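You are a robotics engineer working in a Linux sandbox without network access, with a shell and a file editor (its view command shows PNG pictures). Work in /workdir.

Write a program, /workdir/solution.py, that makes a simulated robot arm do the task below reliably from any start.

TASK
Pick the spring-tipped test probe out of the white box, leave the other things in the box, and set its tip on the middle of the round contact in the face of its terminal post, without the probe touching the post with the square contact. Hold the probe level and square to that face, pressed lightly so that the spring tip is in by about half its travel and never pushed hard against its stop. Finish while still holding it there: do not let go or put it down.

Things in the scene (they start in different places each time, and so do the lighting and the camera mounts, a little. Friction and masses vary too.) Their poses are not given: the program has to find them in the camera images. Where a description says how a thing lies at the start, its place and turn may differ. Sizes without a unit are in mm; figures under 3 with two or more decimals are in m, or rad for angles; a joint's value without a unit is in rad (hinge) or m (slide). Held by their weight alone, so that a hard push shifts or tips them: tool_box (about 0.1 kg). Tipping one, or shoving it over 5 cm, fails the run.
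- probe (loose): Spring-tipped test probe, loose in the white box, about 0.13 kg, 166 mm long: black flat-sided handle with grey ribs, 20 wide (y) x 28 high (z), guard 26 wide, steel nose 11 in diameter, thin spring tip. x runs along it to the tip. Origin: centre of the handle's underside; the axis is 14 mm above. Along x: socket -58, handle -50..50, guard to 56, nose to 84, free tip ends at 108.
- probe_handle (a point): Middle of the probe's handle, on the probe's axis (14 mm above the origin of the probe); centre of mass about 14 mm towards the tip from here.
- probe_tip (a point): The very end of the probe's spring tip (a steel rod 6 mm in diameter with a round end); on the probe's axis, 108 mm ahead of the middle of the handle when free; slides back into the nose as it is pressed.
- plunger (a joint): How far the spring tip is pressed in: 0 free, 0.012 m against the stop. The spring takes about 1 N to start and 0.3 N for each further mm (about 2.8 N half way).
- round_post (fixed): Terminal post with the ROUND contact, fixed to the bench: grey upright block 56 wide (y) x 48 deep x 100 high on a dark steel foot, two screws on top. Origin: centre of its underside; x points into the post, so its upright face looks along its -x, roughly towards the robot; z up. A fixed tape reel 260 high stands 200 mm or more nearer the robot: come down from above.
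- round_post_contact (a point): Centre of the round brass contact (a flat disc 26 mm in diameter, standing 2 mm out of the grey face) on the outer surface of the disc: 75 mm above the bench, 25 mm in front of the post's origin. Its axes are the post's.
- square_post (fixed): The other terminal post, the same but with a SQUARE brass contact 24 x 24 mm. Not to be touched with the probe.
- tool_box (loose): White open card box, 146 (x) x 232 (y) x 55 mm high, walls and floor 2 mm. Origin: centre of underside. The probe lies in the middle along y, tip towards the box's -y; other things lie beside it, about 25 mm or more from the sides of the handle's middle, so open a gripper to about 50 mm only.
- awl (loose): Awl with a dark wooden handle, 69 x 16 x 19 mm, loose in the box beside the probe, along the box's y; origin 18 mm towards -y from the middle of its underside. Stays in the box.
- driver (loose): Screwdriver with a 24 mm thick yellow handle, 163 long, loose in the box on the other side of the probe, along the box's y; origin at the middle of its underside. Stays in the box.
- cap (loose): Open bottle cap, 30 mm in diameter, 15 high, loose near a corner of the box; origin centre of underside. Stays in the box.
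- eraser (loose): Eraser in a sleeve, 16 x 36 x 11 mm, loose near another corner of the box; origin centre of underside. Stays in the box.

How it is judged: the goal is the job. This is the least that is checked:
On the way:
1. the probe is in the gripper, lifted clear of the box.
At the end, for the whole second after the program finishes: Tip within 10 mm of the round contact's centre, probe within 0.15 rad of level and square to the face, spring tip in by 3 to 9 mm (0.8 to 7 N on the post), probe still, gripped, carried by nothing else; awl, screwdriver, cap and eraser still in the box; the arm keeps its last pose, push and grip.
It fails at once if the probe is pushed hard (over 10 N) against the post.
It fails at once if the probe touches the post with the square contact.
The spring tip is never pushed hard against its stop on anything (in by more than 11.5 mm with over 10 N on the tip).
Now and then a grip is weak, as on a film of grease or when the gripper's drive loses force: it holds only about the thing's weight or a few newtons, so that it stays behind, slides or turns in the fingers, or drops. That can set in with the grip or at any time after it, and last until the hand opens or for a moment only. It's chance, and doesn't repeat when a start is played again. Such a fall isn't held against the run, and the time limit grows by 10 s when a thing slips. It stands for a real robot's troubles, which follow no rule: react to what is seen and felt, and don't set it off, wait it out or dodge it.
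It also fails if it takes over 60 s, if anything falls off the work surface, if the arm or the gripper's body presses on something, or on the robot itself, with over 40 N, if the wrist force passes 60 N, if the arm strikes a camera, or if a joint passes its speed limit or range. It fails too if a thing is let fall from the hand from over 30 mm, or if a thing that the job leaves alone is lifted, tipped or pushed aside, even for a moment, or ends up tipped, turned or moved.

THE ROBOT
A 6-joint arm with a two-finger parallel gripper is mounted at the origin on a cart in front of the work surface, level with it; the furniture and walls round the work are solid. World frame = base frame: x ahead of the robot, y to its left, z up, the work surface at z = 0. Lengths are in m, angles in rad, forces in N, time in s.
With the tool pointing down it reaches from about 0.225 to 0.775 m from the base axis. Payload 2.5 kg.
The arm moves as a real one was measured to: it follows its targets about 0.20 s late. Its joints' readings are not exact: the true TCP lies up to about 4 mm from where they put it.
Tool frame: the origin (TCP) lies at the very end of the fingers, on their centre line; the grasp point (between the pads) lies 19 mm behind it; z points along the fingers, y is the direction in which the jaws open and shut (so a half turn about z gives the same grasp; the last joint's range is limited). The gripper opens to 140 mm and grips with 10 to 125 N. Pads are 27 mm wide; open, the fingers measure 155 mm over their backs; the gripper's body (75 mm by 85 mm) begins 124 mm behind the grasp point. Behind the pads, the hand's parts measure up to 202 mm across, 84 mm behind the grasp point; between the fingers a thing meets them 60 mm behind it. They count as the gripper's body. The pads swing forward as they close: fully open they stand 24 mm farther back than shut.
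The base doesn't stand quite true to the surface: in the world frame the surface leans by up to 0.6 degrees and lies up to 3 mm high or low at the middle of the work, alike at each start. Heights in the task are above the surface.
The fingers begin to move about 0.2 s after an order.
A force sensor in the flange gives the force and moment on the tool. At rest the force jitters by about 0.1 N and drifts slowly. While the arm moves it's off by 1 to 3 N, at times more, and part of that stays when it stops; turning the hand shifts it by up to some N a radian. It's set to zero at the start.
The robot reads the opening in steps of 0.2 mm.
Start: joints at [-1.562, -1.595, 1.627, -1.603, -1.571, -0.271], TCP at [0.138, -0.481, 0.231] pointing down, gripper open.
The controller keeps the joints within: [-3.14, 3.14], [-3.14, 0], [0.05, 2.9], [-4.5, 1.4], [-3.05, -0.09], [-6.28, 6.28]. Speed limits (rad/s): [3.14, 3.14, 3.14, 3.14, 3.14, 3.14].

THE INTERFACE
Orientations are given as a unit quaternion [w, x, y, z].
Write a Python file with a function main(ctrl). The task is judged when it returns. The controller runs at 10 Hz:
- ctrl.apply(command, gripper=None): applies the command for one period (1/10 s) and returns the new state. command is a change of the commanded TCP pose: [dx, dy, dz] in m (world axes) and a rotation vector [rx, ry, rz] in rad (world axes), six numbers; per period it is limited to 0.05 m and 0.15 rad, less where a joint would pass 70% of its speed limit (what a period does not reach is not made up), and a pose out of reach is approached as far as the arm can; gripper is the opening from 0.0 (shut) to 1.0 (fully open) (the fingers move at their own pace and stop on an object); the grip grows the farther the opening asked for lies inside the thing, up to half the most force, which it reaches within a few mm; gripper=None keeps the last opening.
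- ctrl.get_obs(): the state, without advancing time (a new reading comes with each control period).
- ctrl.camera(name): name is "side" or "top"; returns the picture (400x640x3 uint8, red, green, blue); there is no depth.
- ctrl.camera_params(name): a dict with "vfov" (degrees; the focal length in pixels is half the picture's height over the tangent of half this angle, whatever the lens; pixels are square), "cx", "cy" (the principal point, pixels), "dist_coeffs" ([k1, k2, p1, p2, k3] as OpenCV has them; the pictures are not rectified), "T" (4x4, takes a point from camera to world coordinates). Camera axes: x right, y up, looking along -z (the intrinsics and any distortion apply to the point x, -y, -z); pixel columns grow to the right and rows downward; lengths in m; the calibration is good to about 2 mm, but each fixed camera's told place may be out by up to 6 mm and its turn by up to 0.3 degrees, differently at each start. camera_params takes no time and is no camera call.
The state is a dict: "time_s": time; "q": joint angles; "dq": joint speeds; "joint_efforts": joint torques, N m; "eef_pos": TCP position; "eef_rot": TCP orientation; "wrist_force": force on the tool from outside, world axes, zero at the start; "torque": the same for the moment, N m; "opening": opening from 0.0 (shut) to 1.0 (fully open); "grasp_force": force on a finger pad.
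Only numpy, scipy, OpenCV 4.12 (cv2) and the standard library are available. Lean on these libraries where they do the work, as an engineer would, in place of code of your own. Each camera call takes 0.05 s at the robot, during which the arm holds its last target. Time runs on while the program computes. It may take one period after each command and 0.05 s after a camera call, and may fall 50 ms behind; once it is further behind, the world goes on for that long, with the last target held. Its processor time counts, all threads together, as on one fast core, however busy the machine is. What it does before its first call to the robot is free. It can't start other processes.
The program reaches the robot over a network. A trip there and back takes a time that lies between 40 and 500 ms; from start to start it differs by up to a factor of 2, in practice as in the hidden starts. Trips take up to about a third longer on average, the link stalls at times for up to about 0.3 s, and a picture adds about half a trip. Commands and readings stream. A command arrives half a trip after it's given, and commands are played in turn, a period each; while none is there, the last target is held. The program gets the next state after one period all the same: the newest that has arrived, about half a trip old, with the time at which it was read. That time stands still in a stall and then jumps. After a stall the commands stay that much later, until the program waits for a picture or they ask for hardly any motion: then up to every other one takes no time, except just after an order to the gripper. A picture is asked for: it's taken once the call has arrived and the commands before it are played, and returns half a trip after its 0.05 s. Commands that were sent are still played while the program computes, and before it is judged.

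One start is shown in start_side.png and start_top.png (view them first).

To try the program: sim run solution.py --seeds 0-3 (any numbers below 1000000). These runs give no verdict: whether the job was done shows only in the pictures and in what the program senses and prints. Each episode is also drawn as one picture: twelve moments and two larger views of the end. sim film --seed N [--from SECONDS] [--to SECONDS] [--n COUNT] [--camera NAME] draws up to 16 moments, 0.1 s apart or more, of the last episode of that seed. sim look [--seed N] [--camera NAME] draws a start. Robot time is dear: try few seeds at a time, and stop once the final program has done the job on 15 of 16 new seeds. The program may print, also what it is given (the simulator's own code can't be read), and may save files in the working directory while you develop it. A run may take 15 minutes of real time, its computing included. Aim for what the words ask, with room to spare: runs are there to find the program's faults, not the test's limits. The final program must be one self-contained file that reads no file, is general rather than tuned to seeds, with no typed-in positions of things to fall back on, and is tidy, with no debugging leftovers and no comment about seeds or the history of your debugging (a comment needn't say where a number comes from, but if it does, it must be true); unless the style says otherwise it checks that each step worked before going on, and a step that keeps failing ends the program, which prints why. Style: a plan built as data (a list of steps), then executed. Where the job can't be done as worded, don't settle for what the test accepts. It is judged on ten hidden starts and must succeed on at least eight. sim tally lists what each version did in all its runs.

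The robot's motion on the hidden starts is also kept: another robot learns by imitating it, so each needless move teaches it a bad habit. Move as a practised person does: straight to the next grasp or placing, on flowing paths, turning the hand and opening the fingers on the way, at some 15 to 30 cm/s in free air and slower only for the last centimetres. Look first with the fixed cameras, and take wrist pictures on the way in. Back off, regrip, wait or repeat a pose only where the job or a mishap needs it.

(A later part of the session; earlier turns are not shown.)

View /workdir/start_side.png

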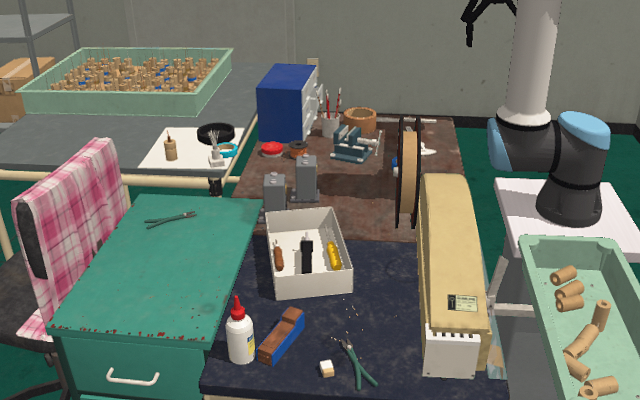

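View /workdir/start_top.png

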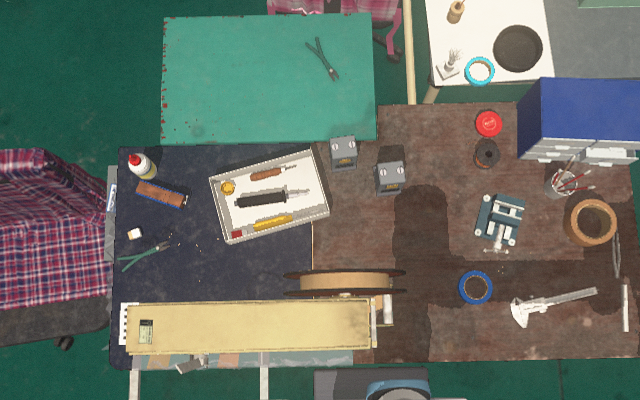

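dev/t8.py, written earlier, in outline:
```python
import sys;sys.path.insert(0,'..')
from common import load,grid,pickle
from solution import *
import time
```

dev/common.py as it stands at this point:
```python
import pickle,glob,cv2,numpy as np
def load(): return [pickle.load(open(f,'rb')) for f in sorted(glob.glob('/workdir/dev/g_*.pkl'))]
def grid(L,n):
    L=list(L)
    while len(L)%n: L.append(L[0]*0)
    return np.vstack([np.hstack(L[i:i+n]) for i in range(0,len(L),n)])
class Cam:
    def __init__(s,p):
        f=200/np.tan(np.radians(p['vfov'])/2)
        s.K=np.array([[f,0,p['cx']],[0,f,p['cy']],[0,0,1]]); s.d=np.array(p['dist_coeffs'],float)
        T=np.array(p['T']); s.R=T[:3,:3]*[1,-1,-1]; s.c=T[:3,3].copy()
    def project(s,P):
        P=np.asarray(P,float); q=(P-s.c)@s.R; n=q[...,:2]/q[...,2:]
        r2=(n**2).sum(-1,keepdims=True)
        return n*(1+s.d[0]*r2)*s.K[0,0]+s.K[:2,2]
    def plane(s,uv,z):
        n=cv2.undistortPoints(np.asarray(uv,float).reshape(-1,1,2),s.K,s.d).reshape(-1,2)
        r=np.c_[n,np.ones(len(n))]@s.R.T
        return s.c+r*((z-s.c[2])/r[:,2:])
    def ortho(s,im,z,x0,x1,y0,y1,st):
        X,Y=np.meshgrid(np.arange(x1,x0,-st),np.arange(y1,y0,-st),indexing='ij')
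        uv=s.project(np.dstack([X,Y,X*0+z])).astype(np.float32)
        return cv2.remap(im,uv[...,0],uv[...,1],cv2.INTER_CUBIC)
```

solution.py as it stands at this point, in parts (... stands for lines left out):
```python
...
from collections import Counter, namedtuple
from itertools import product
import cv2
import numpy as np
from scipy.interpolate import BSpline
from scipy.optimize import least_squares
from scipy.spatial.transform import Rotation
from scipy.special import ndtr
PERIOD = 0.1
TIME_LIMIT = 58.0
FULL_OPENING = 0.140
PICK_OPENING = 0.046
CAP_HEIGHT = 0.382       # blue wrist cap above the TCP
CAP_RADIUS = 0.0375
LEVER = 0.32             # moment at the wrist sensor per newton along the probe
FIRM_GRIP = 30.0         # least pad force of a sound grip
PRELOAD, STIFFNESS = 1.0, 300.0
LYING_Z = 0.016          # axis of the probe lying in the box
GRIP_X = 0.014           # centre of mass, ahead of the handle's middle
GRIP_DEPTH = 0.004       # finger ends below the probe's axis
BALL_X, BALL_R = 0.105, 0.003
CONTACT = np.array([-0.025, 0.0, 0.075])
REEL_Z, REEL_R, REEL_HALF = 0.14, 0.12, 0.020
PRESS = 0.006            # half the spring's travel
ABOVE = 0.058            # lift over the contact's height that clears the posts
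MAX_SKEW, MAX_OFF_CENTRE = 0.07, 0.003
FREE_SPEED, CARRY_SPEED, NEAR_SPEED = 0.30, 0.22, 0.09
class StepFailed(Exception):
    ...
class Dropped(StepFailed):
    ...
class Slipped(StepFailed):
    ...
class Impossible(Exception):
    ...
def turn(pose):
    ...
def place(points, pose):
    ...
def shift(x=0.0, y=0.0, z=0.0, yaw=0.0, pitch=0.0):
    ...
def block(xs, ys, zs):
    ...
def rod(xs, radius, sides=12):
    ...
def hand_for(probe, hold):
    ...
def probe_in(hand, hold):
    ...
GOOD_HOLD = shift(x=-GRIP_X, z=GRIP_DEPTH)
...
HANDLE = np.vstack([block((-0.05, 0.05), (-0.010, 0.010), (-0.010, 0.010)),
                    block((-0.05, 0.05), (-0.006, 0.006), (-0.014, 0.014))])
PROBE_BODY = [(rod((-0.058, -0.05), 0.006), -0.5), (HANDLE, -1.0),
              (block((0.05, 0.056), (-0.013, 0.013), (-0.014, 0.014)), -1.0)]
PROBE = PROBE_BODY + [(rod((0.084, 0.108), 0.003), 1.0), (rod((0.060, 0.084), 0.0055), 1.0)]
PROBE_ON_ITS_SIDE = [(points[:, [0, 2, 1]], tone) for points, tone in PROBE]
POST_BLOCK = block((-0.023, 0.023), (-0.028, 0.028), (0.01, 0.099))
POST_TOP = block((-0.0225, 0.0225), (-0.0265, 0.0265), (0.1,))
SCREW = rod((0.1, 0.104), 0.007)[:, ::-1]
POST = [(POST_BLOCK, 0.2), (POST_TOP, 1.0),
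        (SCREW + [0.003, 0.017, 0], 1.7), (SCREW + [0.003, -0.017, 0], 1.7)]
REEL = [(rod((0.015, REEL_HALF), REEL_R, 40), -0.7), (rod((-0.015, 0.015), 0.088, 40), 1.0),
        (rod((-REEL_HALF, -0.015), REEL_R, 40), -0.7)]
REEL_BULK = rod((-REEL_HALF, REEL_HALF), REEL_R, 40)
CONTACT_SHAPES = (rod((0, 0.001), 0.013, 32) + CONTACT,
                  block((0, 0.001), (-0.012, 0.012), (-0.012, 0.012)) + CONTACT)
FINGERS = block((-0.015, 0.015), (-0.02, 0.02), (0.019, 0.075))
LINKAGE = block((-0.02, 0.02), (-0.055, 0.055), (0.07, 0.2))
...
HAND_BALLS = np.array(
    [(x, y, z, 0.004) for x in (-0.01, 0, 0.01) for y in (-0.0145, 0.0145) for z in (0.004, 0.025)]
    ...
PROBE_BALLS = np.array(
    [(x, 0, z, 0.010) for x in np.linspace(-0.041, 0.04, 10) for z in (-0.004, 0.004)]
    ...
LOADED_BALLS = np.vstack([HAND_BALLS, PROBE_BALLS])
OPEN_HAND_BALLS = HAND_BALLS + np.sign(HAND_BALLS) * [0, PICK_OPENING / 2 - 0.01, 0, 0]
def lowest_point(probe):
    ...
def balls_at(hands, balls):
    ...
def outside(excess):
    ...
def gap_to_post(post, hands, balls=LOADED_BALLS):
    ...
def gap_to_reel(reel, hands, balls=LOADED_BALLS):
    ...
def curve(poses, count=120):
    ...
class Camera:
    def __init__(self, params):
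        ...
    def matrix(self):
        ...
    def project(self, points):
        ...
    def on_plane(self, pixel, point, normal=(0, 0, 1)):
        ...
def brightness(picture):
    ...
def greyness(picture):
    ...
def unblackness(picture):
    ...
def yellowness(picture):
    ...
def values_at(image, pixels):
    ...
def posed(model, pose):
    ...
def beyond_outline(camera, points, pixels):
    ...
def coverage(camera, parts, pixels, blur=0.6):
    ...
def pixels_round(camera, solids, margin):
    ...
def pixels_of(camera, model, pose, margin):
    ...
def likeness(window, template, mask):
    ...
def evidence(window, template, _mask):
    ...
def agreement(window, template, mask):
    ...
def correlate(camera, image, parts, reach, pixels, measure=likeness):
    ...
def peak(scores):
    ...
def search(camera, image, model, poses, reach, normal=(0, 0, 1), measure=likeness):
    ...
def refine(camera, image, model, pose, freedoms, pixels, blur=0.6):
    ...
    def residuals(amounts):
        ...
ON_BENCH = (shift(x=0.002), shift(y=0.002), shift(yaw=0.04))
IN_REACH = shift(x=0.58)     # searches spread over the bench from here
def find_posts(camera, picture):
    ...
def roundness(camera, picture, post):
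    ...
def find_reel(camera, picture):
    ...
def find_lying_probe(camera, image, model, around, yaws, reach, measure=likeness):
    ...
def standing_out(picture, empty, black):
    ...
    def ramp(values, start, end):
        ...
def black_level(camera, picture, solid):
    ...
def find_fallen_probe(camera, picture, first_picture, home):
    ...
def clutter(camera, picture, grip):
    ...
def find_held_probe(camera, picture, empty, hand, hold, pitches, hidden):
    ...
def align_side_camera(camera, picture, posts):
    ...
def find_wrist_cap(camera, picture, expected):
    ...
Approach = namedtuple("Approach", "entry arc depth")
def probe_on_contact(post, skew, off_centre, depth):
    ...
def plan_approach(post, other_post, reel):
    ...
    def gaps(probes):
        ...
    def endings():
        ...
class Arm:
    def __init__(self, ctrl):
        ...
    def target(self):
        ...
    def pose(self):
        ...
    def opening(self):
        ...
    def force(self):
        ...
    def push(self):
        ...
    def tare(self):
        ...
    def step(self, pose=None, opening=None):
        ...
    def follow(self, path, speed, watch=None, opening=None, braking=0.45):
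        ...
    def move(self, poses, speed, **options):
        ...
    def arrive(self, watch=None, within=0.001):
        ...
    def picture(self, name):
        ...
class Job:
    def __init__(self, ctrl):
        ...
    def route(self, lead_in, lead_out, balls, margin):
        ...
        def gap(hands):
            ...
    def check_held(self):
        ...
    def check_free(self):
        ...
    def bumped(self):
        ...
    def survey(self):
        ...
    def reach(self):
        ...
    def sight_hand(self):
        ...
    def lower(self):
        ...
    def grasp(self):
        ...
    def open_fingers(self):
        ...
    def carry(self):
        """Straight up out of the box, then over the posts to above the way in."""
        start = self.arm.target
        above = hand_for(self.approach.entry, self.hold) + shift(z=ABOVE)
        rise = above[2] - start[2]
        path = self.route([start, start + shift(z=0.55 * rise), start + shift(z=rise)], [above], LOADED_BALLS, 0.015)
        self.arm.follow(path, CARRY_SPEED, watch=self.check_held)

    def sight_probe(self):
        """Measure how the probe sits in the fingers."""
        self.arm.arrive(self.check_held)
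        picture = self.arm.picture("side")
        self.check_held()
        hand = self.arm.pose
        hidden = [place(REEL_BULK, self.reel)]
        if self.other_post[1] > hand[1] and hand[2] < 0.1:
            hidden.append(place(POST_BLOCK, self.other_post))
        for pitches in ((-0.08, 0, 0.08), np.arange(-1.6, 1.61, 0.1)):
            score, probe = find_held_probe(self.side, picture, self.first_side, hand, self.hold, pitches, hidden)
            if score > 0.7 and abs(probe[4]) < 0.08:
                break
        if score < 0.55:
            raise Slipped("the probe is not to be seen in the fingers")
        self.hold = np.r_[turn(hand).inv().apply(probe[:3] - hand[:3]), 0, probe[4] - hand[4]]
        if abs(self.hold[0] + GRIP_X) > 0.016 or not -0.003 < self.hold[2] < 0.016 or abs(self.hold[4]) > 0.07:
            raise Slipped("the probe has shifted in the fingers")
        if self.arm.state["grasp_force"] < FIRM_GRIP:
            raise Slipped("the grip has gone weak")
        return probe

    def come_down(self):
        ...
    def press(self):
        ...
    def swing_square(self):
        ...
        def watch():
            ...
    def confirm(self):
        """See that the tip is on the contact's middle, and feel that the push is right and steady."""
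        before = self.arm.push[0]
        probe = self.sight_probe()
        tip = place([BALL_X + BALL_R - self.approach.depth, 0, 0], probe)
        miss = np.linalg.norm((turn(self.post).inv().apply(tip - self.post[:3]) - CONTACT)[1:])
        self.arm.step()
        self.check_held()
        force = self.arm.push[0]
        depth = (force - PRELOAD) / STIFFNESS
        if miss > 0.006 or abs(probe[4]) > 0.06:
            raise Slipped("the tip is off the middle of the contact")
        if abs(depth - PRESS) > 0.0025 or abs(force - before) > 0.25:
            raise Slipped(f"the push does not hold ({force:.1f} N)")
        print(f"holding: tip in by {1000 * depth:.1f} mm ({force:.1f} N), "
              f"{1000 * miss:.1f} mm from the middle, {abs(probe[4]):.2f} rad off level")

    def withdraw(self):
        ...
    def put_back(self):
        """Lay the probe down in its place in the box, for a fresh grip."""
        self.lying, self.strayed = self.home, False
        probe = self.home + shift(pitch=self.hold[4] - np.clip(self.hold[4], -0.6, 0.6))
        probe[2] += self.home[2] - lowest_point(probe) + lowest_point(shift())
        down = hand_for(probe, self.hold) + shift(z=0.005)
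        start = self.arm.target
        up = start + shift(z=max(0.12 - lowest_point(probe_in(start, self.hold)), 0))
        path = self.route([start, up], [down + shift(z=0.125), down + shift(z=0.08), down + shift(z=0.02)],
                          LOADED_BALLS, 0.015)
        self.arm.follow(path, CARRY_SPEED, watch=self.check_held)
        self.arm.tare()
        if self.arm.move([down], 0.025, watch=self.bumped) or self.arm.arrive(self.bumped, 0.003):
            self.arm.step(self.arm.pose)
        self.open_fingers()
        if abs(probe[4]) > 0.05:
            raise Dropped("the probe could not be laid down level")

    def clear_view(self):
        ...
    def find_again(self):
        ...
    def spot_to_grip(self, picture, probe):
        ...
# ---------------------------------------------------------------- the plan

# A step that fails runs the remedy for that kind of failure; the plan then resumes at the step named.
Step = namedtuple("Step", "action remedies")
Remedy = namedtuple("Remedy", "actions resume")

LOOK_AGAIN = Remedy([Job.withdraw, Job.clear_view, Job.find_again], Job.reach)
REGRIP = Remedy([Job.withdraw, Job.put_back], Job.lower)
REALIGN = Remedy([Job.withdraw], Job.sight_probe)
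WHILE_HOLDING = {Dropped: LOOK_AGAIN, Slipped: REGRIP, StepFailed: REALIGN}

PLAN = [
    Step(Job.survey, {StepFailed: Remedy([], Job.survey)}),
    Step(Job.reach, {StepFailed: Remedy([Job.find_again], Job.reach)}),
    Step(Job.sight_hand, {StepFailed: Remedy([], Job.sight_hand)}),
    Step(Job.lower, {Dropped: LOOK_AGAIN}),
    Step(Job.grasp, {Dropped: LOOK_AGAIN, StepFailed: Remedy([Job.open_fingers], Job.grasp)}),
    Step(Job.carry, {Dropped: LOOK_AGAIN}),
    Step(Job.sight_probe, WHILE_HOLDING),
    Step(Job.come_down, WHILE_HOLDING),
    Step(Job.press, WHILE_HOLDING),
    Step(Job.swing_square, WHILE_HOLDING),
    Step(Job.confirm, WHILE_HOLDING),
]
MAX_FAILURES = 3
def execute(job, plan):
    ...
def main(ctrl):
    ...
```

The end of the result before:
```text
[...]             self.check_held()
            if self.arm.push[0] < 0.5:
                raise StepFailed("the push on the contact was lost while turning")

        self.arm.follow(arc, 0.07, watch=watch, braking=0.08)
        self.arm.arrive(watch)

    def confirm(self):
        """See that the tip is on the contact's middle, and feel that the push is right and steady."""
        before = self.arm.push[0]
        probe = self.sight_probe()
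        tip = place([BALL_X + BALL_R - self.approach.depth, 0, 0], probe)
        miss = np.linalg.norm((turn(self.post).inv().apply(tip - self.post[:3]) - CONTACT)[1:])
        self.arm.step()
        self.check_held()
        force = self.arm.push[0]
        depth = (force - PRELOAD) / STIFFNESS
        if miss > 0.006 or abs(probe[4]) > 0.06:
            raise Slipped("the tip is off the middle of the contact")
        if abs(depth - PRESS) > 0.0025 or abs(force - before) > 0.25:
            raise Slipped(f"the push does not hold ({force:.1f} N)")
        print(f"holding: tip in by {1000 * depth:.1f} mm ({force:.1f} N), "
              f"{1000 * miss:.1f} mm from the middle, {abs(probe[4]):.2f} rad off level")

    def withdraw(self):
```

```bash
cd /workdir; python3 - <<'E'
s=open('solution.py').read()
def rep(a,b,n=1):
    global s
    assert s.count(a)==1,a
    s=s.replace(a,b)
rep('''    def sight_probe(self):
        """Measure how the probe sits in the fingers."""''','''    def measure_hold(self):
        """See how the probe sits in the fingers. Returns whether it was to be seen."""''')
rep('''        if score < 0.55:
            raise Slipped("the probe is not to be seen in the fingers")
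        self.hold = np.r_[turn(hand).inv().apply(probe[:3] - hand[:3]), 0, probe[4] - hand[4]]
''','''        if score > 0.55:
            self.hold = np.r_[turn(hand).inv().apply(probe[:3] - hand[:3]), 0, probe[4] - hand[4]]
        return score > 0.55

    def sight_probe(self):
        if not self.measure_hold():
            raise Slipped("the probe is not to be seen in the fingers")
''')
rep('''            raise Slipped("the grip has gone weak")
        return probe
''','''            raise Slipped("the grip has gone weak")
''')
rep("        probe = self.sight_probe()\n","        self.sight_probe()\n        probe = probe_in(self.arm.pose, self.hold)\n")
rep("[Job.withdraw, Job.put_back]","[Job.withdraw, Job.measure_hold, Job.put_back]")
rep("self.arm.move([down], 0.025,","self.arm.move([down], 0.012,")
rep('''        self.arm.follow(path, CARRY_SPEED, watch=self.check_held)
        self.arm.tare()
''','''        self.arm.follow(path, CARRY_SPEED, watch=self.check_held)
        self.arm.arrive(self.check_held, 0.005)
        self.arm.tare()
''')
open('solution.py','w').write(s)
E
cd dev; cat > t13.py <<'E'
from t8 import *
import glob
class U(pickle.Unpickler):
    def find_class(s,m,n): return (type('A',(),{'__new__':lambda c,*a:object.__new__(c)}) if n=='Approach' else super().find_class(m,n))
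L=[]
for n in(25781,25631,25639,26179,26190,26162,26220,248187,28328):
    d=U(open('r_%d.pkl'%n,'rb')).load();t=d['job']['top'];a,b=d['pics'][0][2],d['pics'][-1][2];c=d['job']['home'][:3]-[0,.02,0]
    L.append(show(t,np.clip(128+1.5*(b.astype(int)-a),0,255).astype(np.uint8),[],c,72,55,3))
cv2.imwrite('a.png',grid(L,3))
E
python3 t13.py; cd ..; sim run solution.py --seeds 200-207 | grep -v picture
```

View /workdir/dev/a.png

```text
seed 200: ran (13.42 s, 0.39 s of it while the program computed)
  peaks (forces smoothed over 0.04 s; joint_speed as a share of its limit): {'wrist_N': 5.75, 'joint_speed': 0.37}
  printed:
    holding: tip in by 5.9 mm (2.8 N), 0.2 mm from the middle, 0.00 rad off level
seed 201: ran (14.29 s, 0.52 s of it while the program computed)
  peaks (forces smoothed over 0.04 s; joint_speed as a share of its limit): {'wrist_N': 5.69, 'joint_speed': 0.34}
  printed:
    holding: tip in by 5.6 mm (2.7 N), 0.5 mm from the middle, 0.00 rad off level
seed 202: ran (14.09 s, 0.72 s of it while the program computed)
  peaks (forces smoothed over 0.04 s; joint_speed as a share of its limit): {'wrist_N': 5.56, 'joint_speed': 0.34}
  printed:
    holding: tip in by 5.8 mm (2.7 N), 1.1 mm from the middle, 0.01 rad off level
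seed 203: ran (14.38 s, 0.47 s of it while the program computed)
  peaks (forces smoothed over 0.04 s; joint_speed as a share of its limit): {'wrist_N': 4.96, 'joint_speed': 0.33}
  printed:
    holding: tip in by 5.6 mm (2.7 N), 0.6 mm from the middle, 0.02 rad off level
seed 204: ran (13.87 s, 0.47 s of it while the program computed)
  peaks (forces smoothed over 0.04 s; joint_speed as a share of its limit): {'wrist_N': 6.49, 'joint_speed': 0.37}
  printed:
    holding: tip in by 5.6 mm (2.7 N), 0.2 mm from the middle, 0.01 rad off level
seed 205: ran (14.46 s, 0.54 s of it while the program computed)
  peaks (forces smoothed over 0.04 s; joint_speed as a share of its limit): {'wrist_N': 5.44, 'joint_speed': 0.34}
  printed:
    holding: tip in by 5.7 mm (2.7 N), 0.3 mm from the middle, 0.00 rad off level
seed 206: ran (14.03 s, 0.57 s of it while the program computed)
  peaks (forces smoothed over 0.04 s; joint_speed as a share of its limit): {'wrist_N': 7.41, 'joint_speed': 0.34}
  printed:
    holding: tip in by 5.8 mm (2.7 N), 0.8 mm from the middle, 0.01 rad off level
seed 207: ran (12.89 s, 0.57 s of it while the program computed)
  peaks (forces smoothed over 0.04 s; joint_speed as a share of its limit): {'wrist_N': 7.34, 'joint_speed': 0.35}
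  printed:
    holding: tip in by 5.5 mm (2.7 N), 0.5 mm from the middle, 0.00 rad off level
8 run
```

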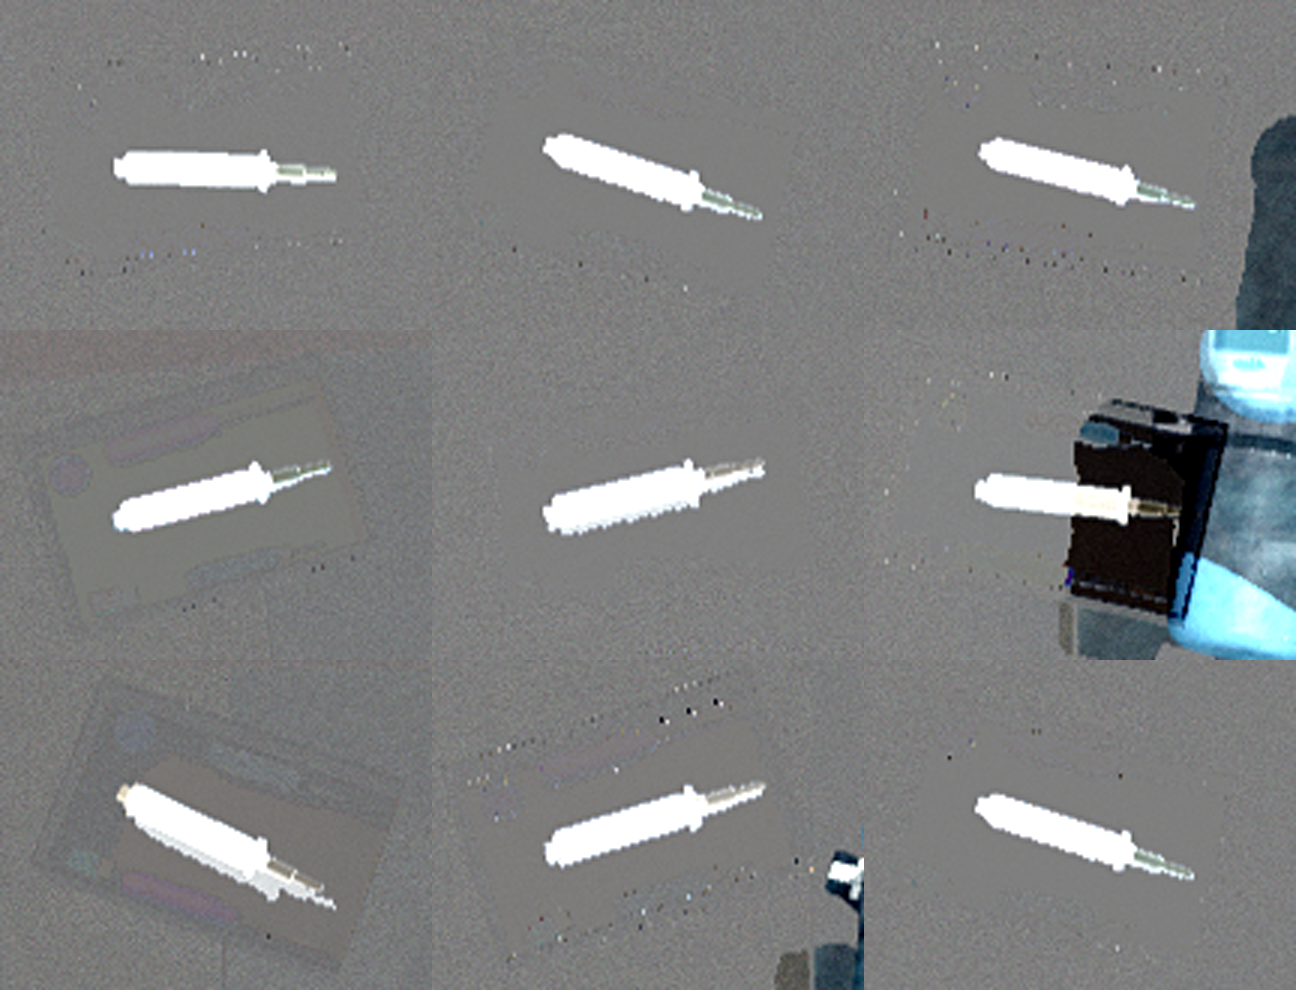

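```bash
cd /workdir; sim run solution.py --seeds 208-215 | grep -v picture; ls pics | grep -E "_2[01][0-9].png"
```

```text
seed 208: ran (14.4 s, 0.42 s of it while the program computed)
  peaks (forces smoothed over 0.04 s; joint_speed as a share of its limit): {'wrist_N': 5.83, 'joint_speed': 0.34}
  printed:
    holding: tip in by 5.4 mm (2.6 N), 0.1 mm from the middle, 0.00 rad off level
seed 209: ran (13.8 s, 0.48 s of it while the program computed)
  peaks (forces smoothed over 0.04 s; joint_speed as a share of its limit): {'wrist_N': 6.16, 'joint_speed': 0.37}
  printed:
    holding: tip in by 5.6 mm (2.7 N), 0.5 mm from the middle, 0.00 rad off level
seed 210: ran (15.51 s, 0.51 s of it while the program computed)
  peaks (forces smoothed over 0.04 s; joint_speed as a share of its limit): {'wrist_N': 5.09, 'joint_speed': 0.35}
  printed:
    holding: tip in by 5.9 mm (2.8 N), 0.9 mm from the middle, 0.00 rad off level
seed 211: ran (14.42 s, 0.5 s of it while the program computed)
  peaks (forces smoothed over 0.04 s; joint_speed as a share of its limit): {'wrist_N': 6.25, 'joint_speed': 0.34}
  printed:
    holding: tip in by 5.8 mm (2.8 N), 0.2 mm from the middle, 0.00 rad off level
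seed 212: ran (20.97 s, 0.67 s of it while the program computed)
  peaks (forces smoothed over 0.04 s; joint_speed as a share of its limit): {'wrist_N': 5.78, 'joint_speed': 0.36}
  printed:
    8.7 s, sight_probe: the grip has gone weak
    holding: tip in by 5.6 mm (2.7 N), 0.2 mm from the middle, 0.00 rad off level
seed 213: ran (25.01 s, 0.59 s of it while the program computed)
  peaks (forces smoothed over 0.04 s; joint_speed as a share of its limit): {'wrist_N': 6.09, 'joint_speed': 0.35}
  printed:
    10.4 s, sight_probe: the grip has gone weak
    holding: tip in by 5.7 mm (2.7 N), 0.2 mm from the middle, 0.00 rad off level
seed 214: ran (20.12 s, 0.75 s of it while the program computed)
  peaks (forces smoothed over 0.04 s; joint_speed as a share of its limit): {'wrist_N': 6.64, 'joint_speed': 0.36}
  printed:
    7.1 s, carry: the probe has left the fingers
    holding: tip in by 5.6 mm (2.7 N), 0.9 mm from the middle, 0.01 rad off level
seed 215: ran (1.85 s, 0.24 s of it while the program computed)
  peaks (forces smoothed over 0.04 s; joint_speed as a share of its limit): {'wrist_N': 0.03, 'joint_speed': 0.0}
  printed:
    job not done: the tape reel stands where the probe must be to sit square on the round contact (clearance -20 mm)
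8 run
film_44_200.png
film_44_201.png
film_44_202.png
film_44_203.png
film_44_204.png
film_44_205.png
film_44_206.png
film_44_207.png
film_52_208.png
film_52_209.png
film_52_210.png
film_52_211.png
film_52_212.png
film_52_213.png
film_52_214.png
```

```bash
cd /workdir; sim look --seed 215 --camera top; cd dev; python3 - <<'E'
from common import *
import os
L=[]
for f in sorted(glob.glob('../pics/film_*_2[01][0-9].png')):
    im=cv2.imread(f);h=im.shape[0]
    a=im[675:1130];t=cv2.resize(a[140:300,290:460],None,fx=2,fy=2,interpolation=cv2.INTER_CUBIC);s=cv2.resize(a[160:267,820:1005],(550,320),interpolation=cv2.INTER_CUBIC)
    x=np.hstack([t,s]);cv2.putText(x,f[-7:-4],(5,20),0,.7,(0,255,255),2);L.append(x)
lk=cv2.imread(max(glob.glob('../pics/look_*'),key=os.path.getmtime));L.append(cv2.resize(lk[130:330,130:686-46],(890,320)))
cv2.imwrite('a.png',grid(L[:8],2));cv2.imwrite('b.png',grid(L[8:],2))
E
cd ..; sim tally | tail -4; grep -n -i -E "seed|debug|TODO" solution.py; awk 'length>120' solution.py; wc -l solution.py
```

View /workdir/dev/a.png

View /workdir/dev/b.png

```text
picture: /workdir/pics/look_62.png
version 7, dev/f_drop.py: 4 runs, on seeds 4-5,7-8; peak wrist force 61 N, highest fall 75 mm
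version 8, dev/f_drop.py: 4 runs, on seeds 5,7; peak wrist force 58 N, highest fall 48 mm
version 9, dev/f_weak.py: 1 runs, on seeds 1; peak wrist force 6 N, highest fall 0 mm
version 10, solution.py as it stands: 16 runs, on seeds 200-215; peak wrist force 7 N, highest fall 0 mm
897 solution.py
```

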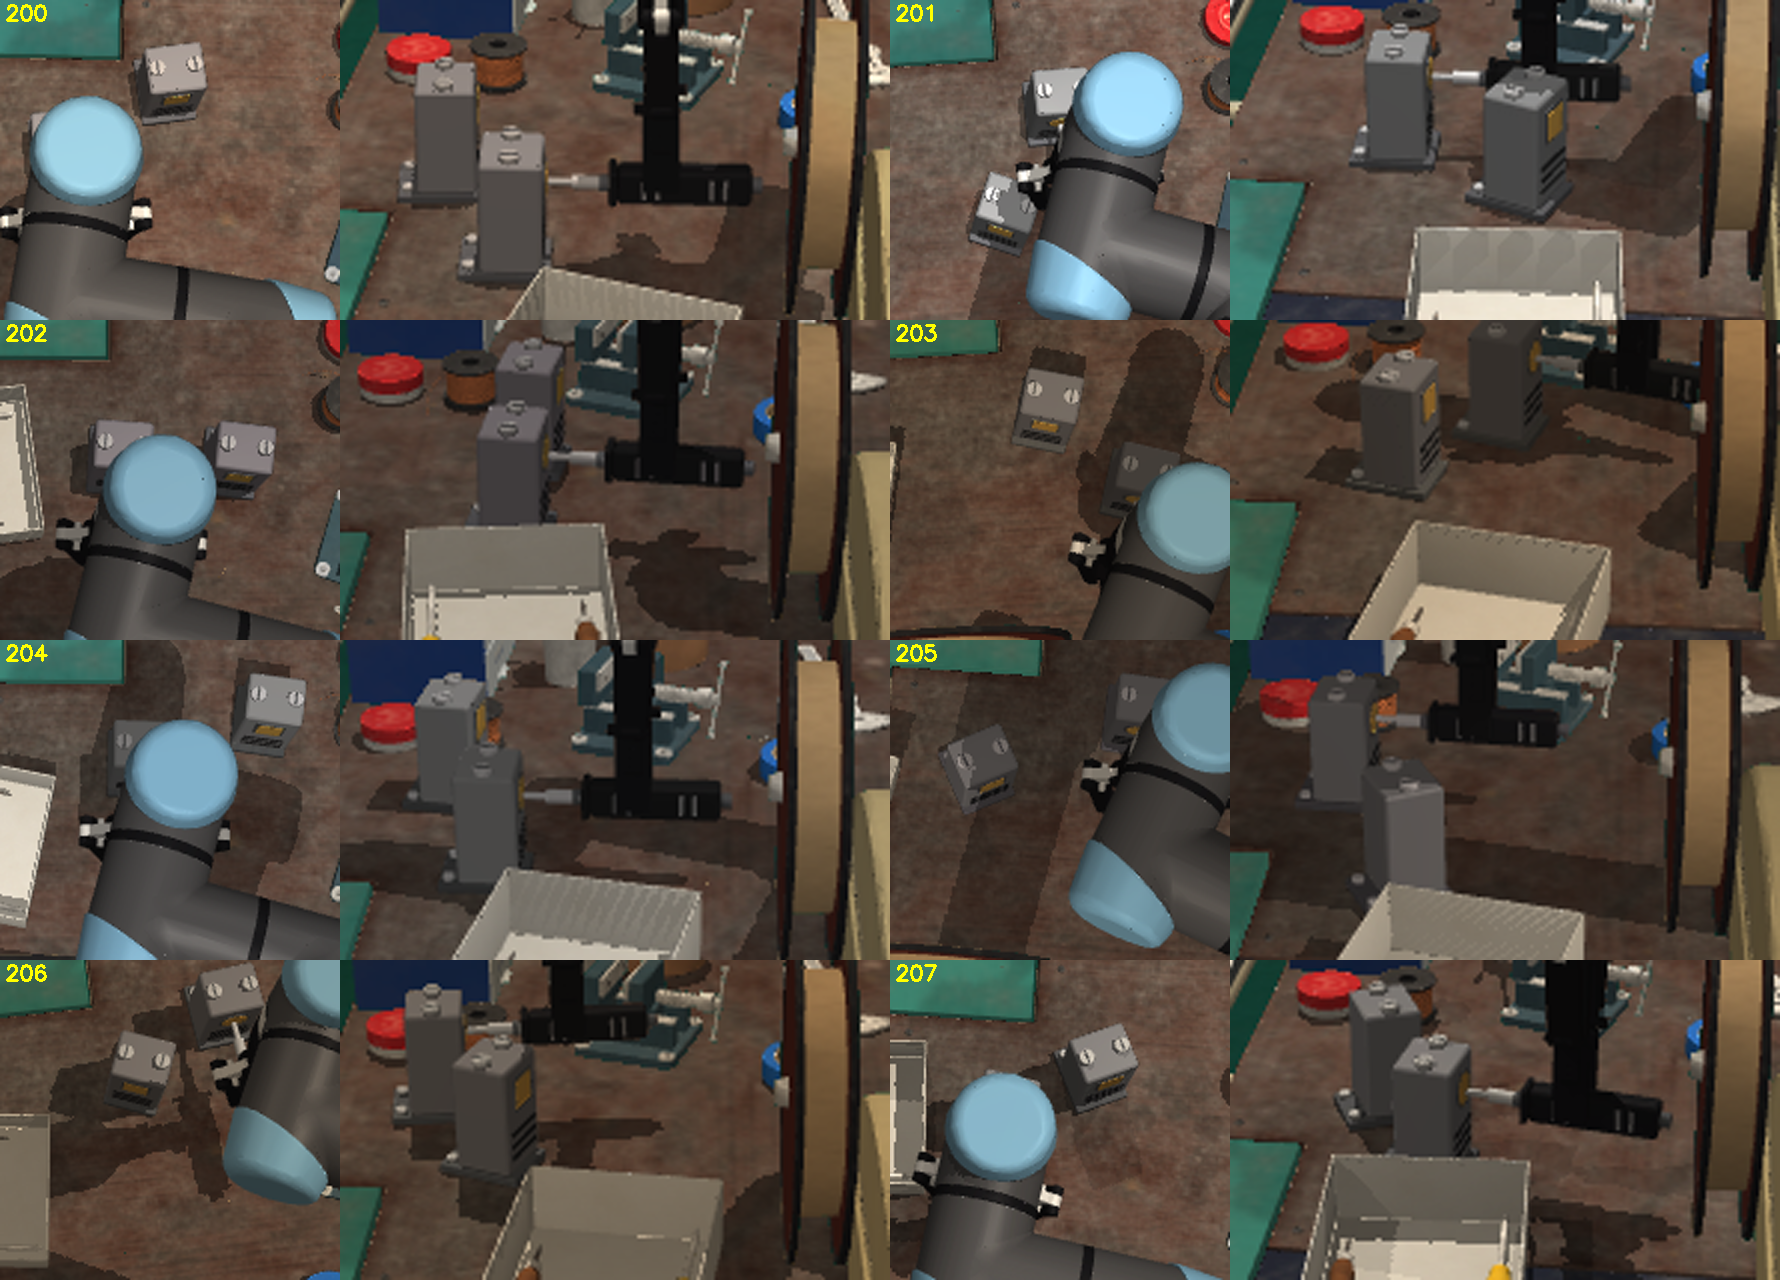

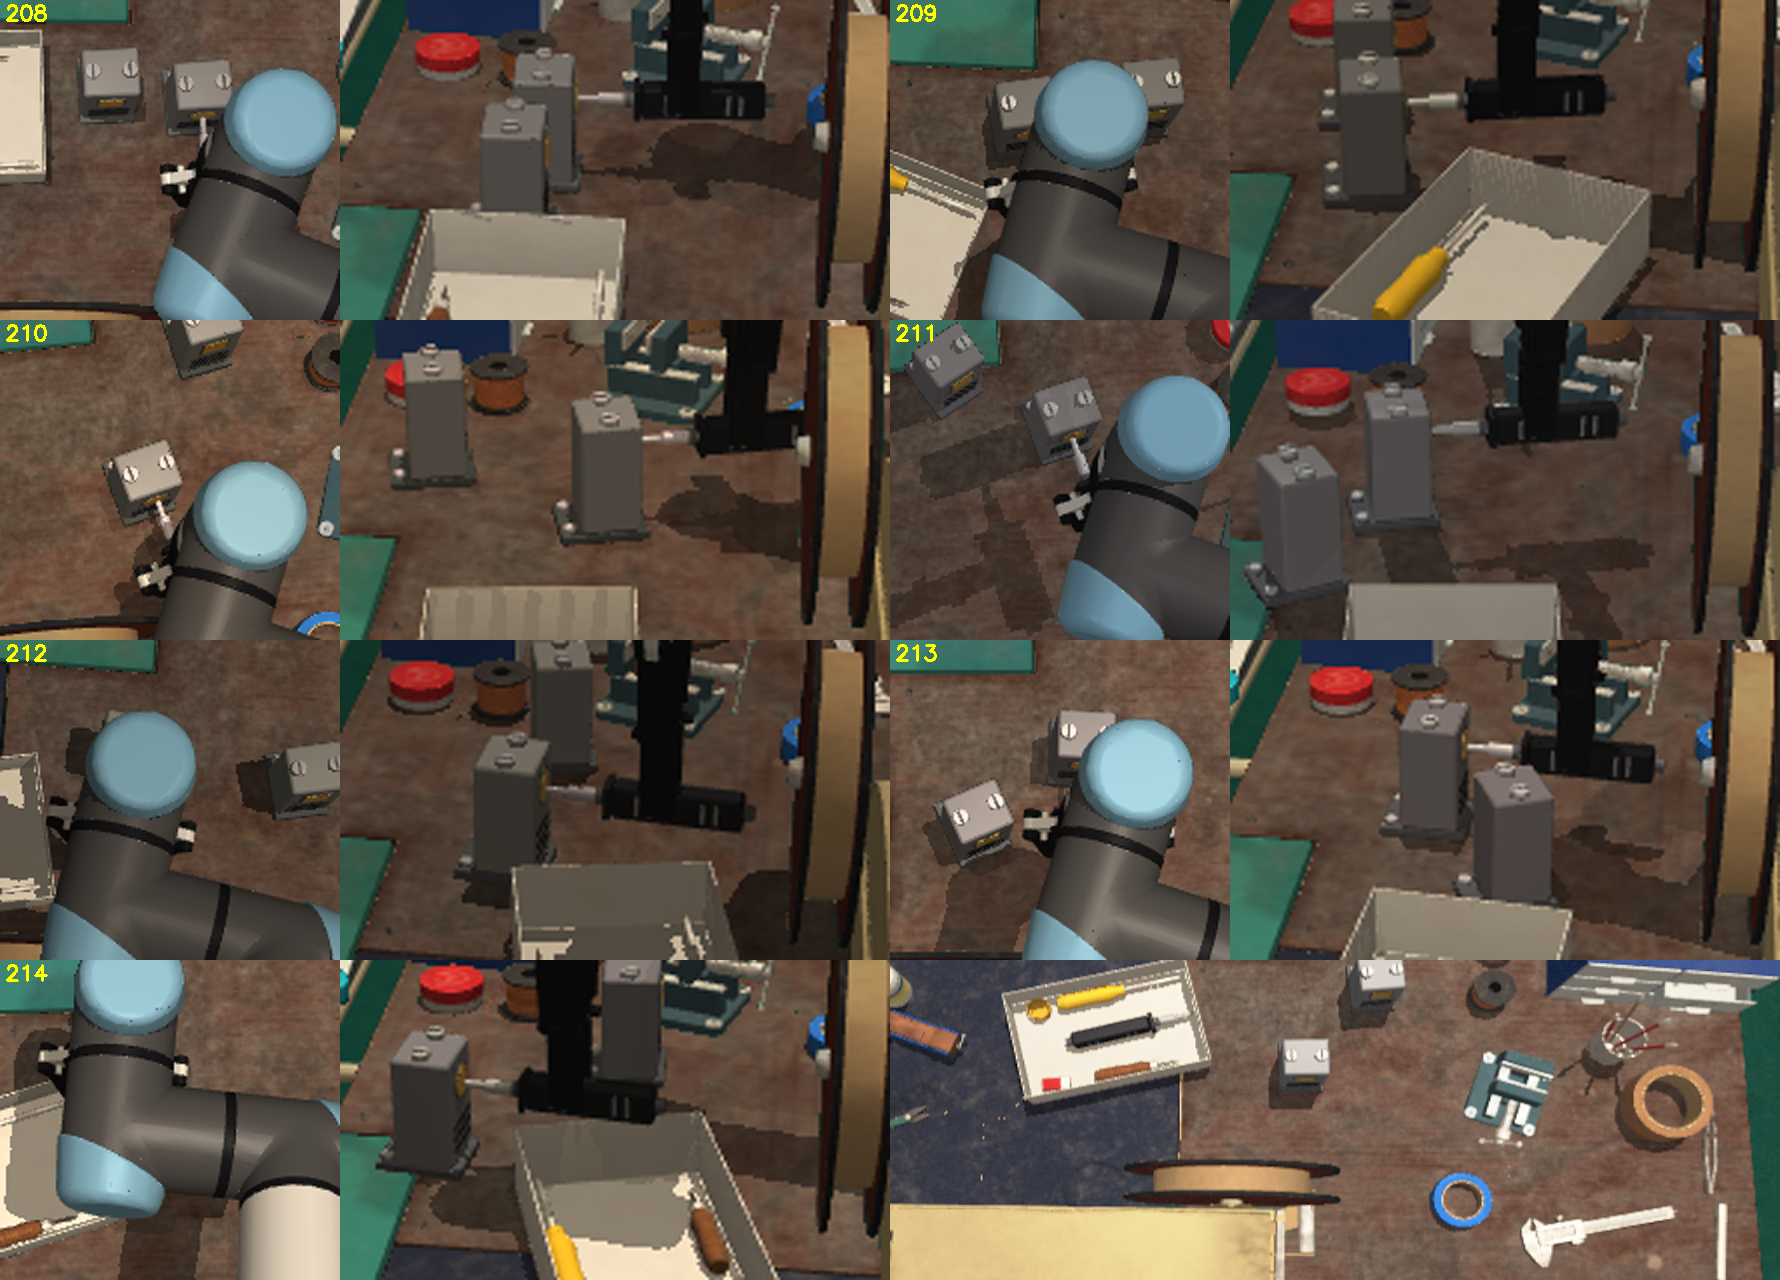

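```bash
cd /workdir; grep -oE "^\s*(def|class) \w+" solution.py | sort | uniq -d; for n in $(grep -oE "^(def \w+|[A-Z_]+)" solution.py | sed 's/def //'); do [ $(grep -cw $n solution.py) -lt 2 ] && echo unused $n; done; grep -nE "open\(|import" solution.py; grep -n "#" solution.py | grep -v -- "-----"
```

```text
    def __init__
unused P
unused S
unused R
unused main
7:from collections import Counter, namedtuple
8:from itertools import product
10:import cv2
11:import numpy as np
12:from scipy.interpolate import BSpline
13:from scipy.optimize import least_squares
14:from scipy.spatial.transform import Rotation
15:from scipy.special import ndtr
21:CAP_HEIGHT = 0.382       # blue wrist cap above the TCP
23:LEVER = 0.32             # moment at the wrist sensor per newton along the probe
24:FIRM_GRIP = 30.0         # least pad force of a sound grip
27:LYING_Z = 0.016          # axis of the probe lying in the box
28:GRIP_X = 0.014           # centre of mass, ahead of the handle's middle
29:GRIP_DEPTH = 0.004       # finger ends below the probe's axis
34:PRESS = 0.006            # half the spring's travel
35:ABOVE = 0.058            # lift over the contact's height that clears the posts
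92:# What things look like: convex parts, back to front, with a rough brightness (background 0).
112:# The room that the hand and the held probe take up: balls [x, y, z, radius] round the TCP.
310:IN_REACH = shift(x=0.58)     # searches spread over the bench from here
388:    # The handle looks much the same either way round; the steel shows which end is the tip.
449:# Probe poses: entry is just short of the contact, arc runs from first pressed home to the final pose.
514:        self.offset = shift()    # from the robot's own readings to the top camera's world
517:        self.trail = []          # the commands so far
592:        self.first_top = self.first_side = None      # pictures without the arm in them
594:        self.home = None         # where the probe lay in the box
595:        self.lying = None        # where it is to be picked up
596:        self.strayed = False     # whether that is away from its place
597:        self.bumped_at = []      # spots where the fingers could not get down
599:        self.way_in = None       # where in the arm's trail it began to come down to the post
665:        # A fallen probe may lie on its side, lower than it stood.
845:# A step that fails runs the remedy for that kind of failure; the plan then resumes at the step named.
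```

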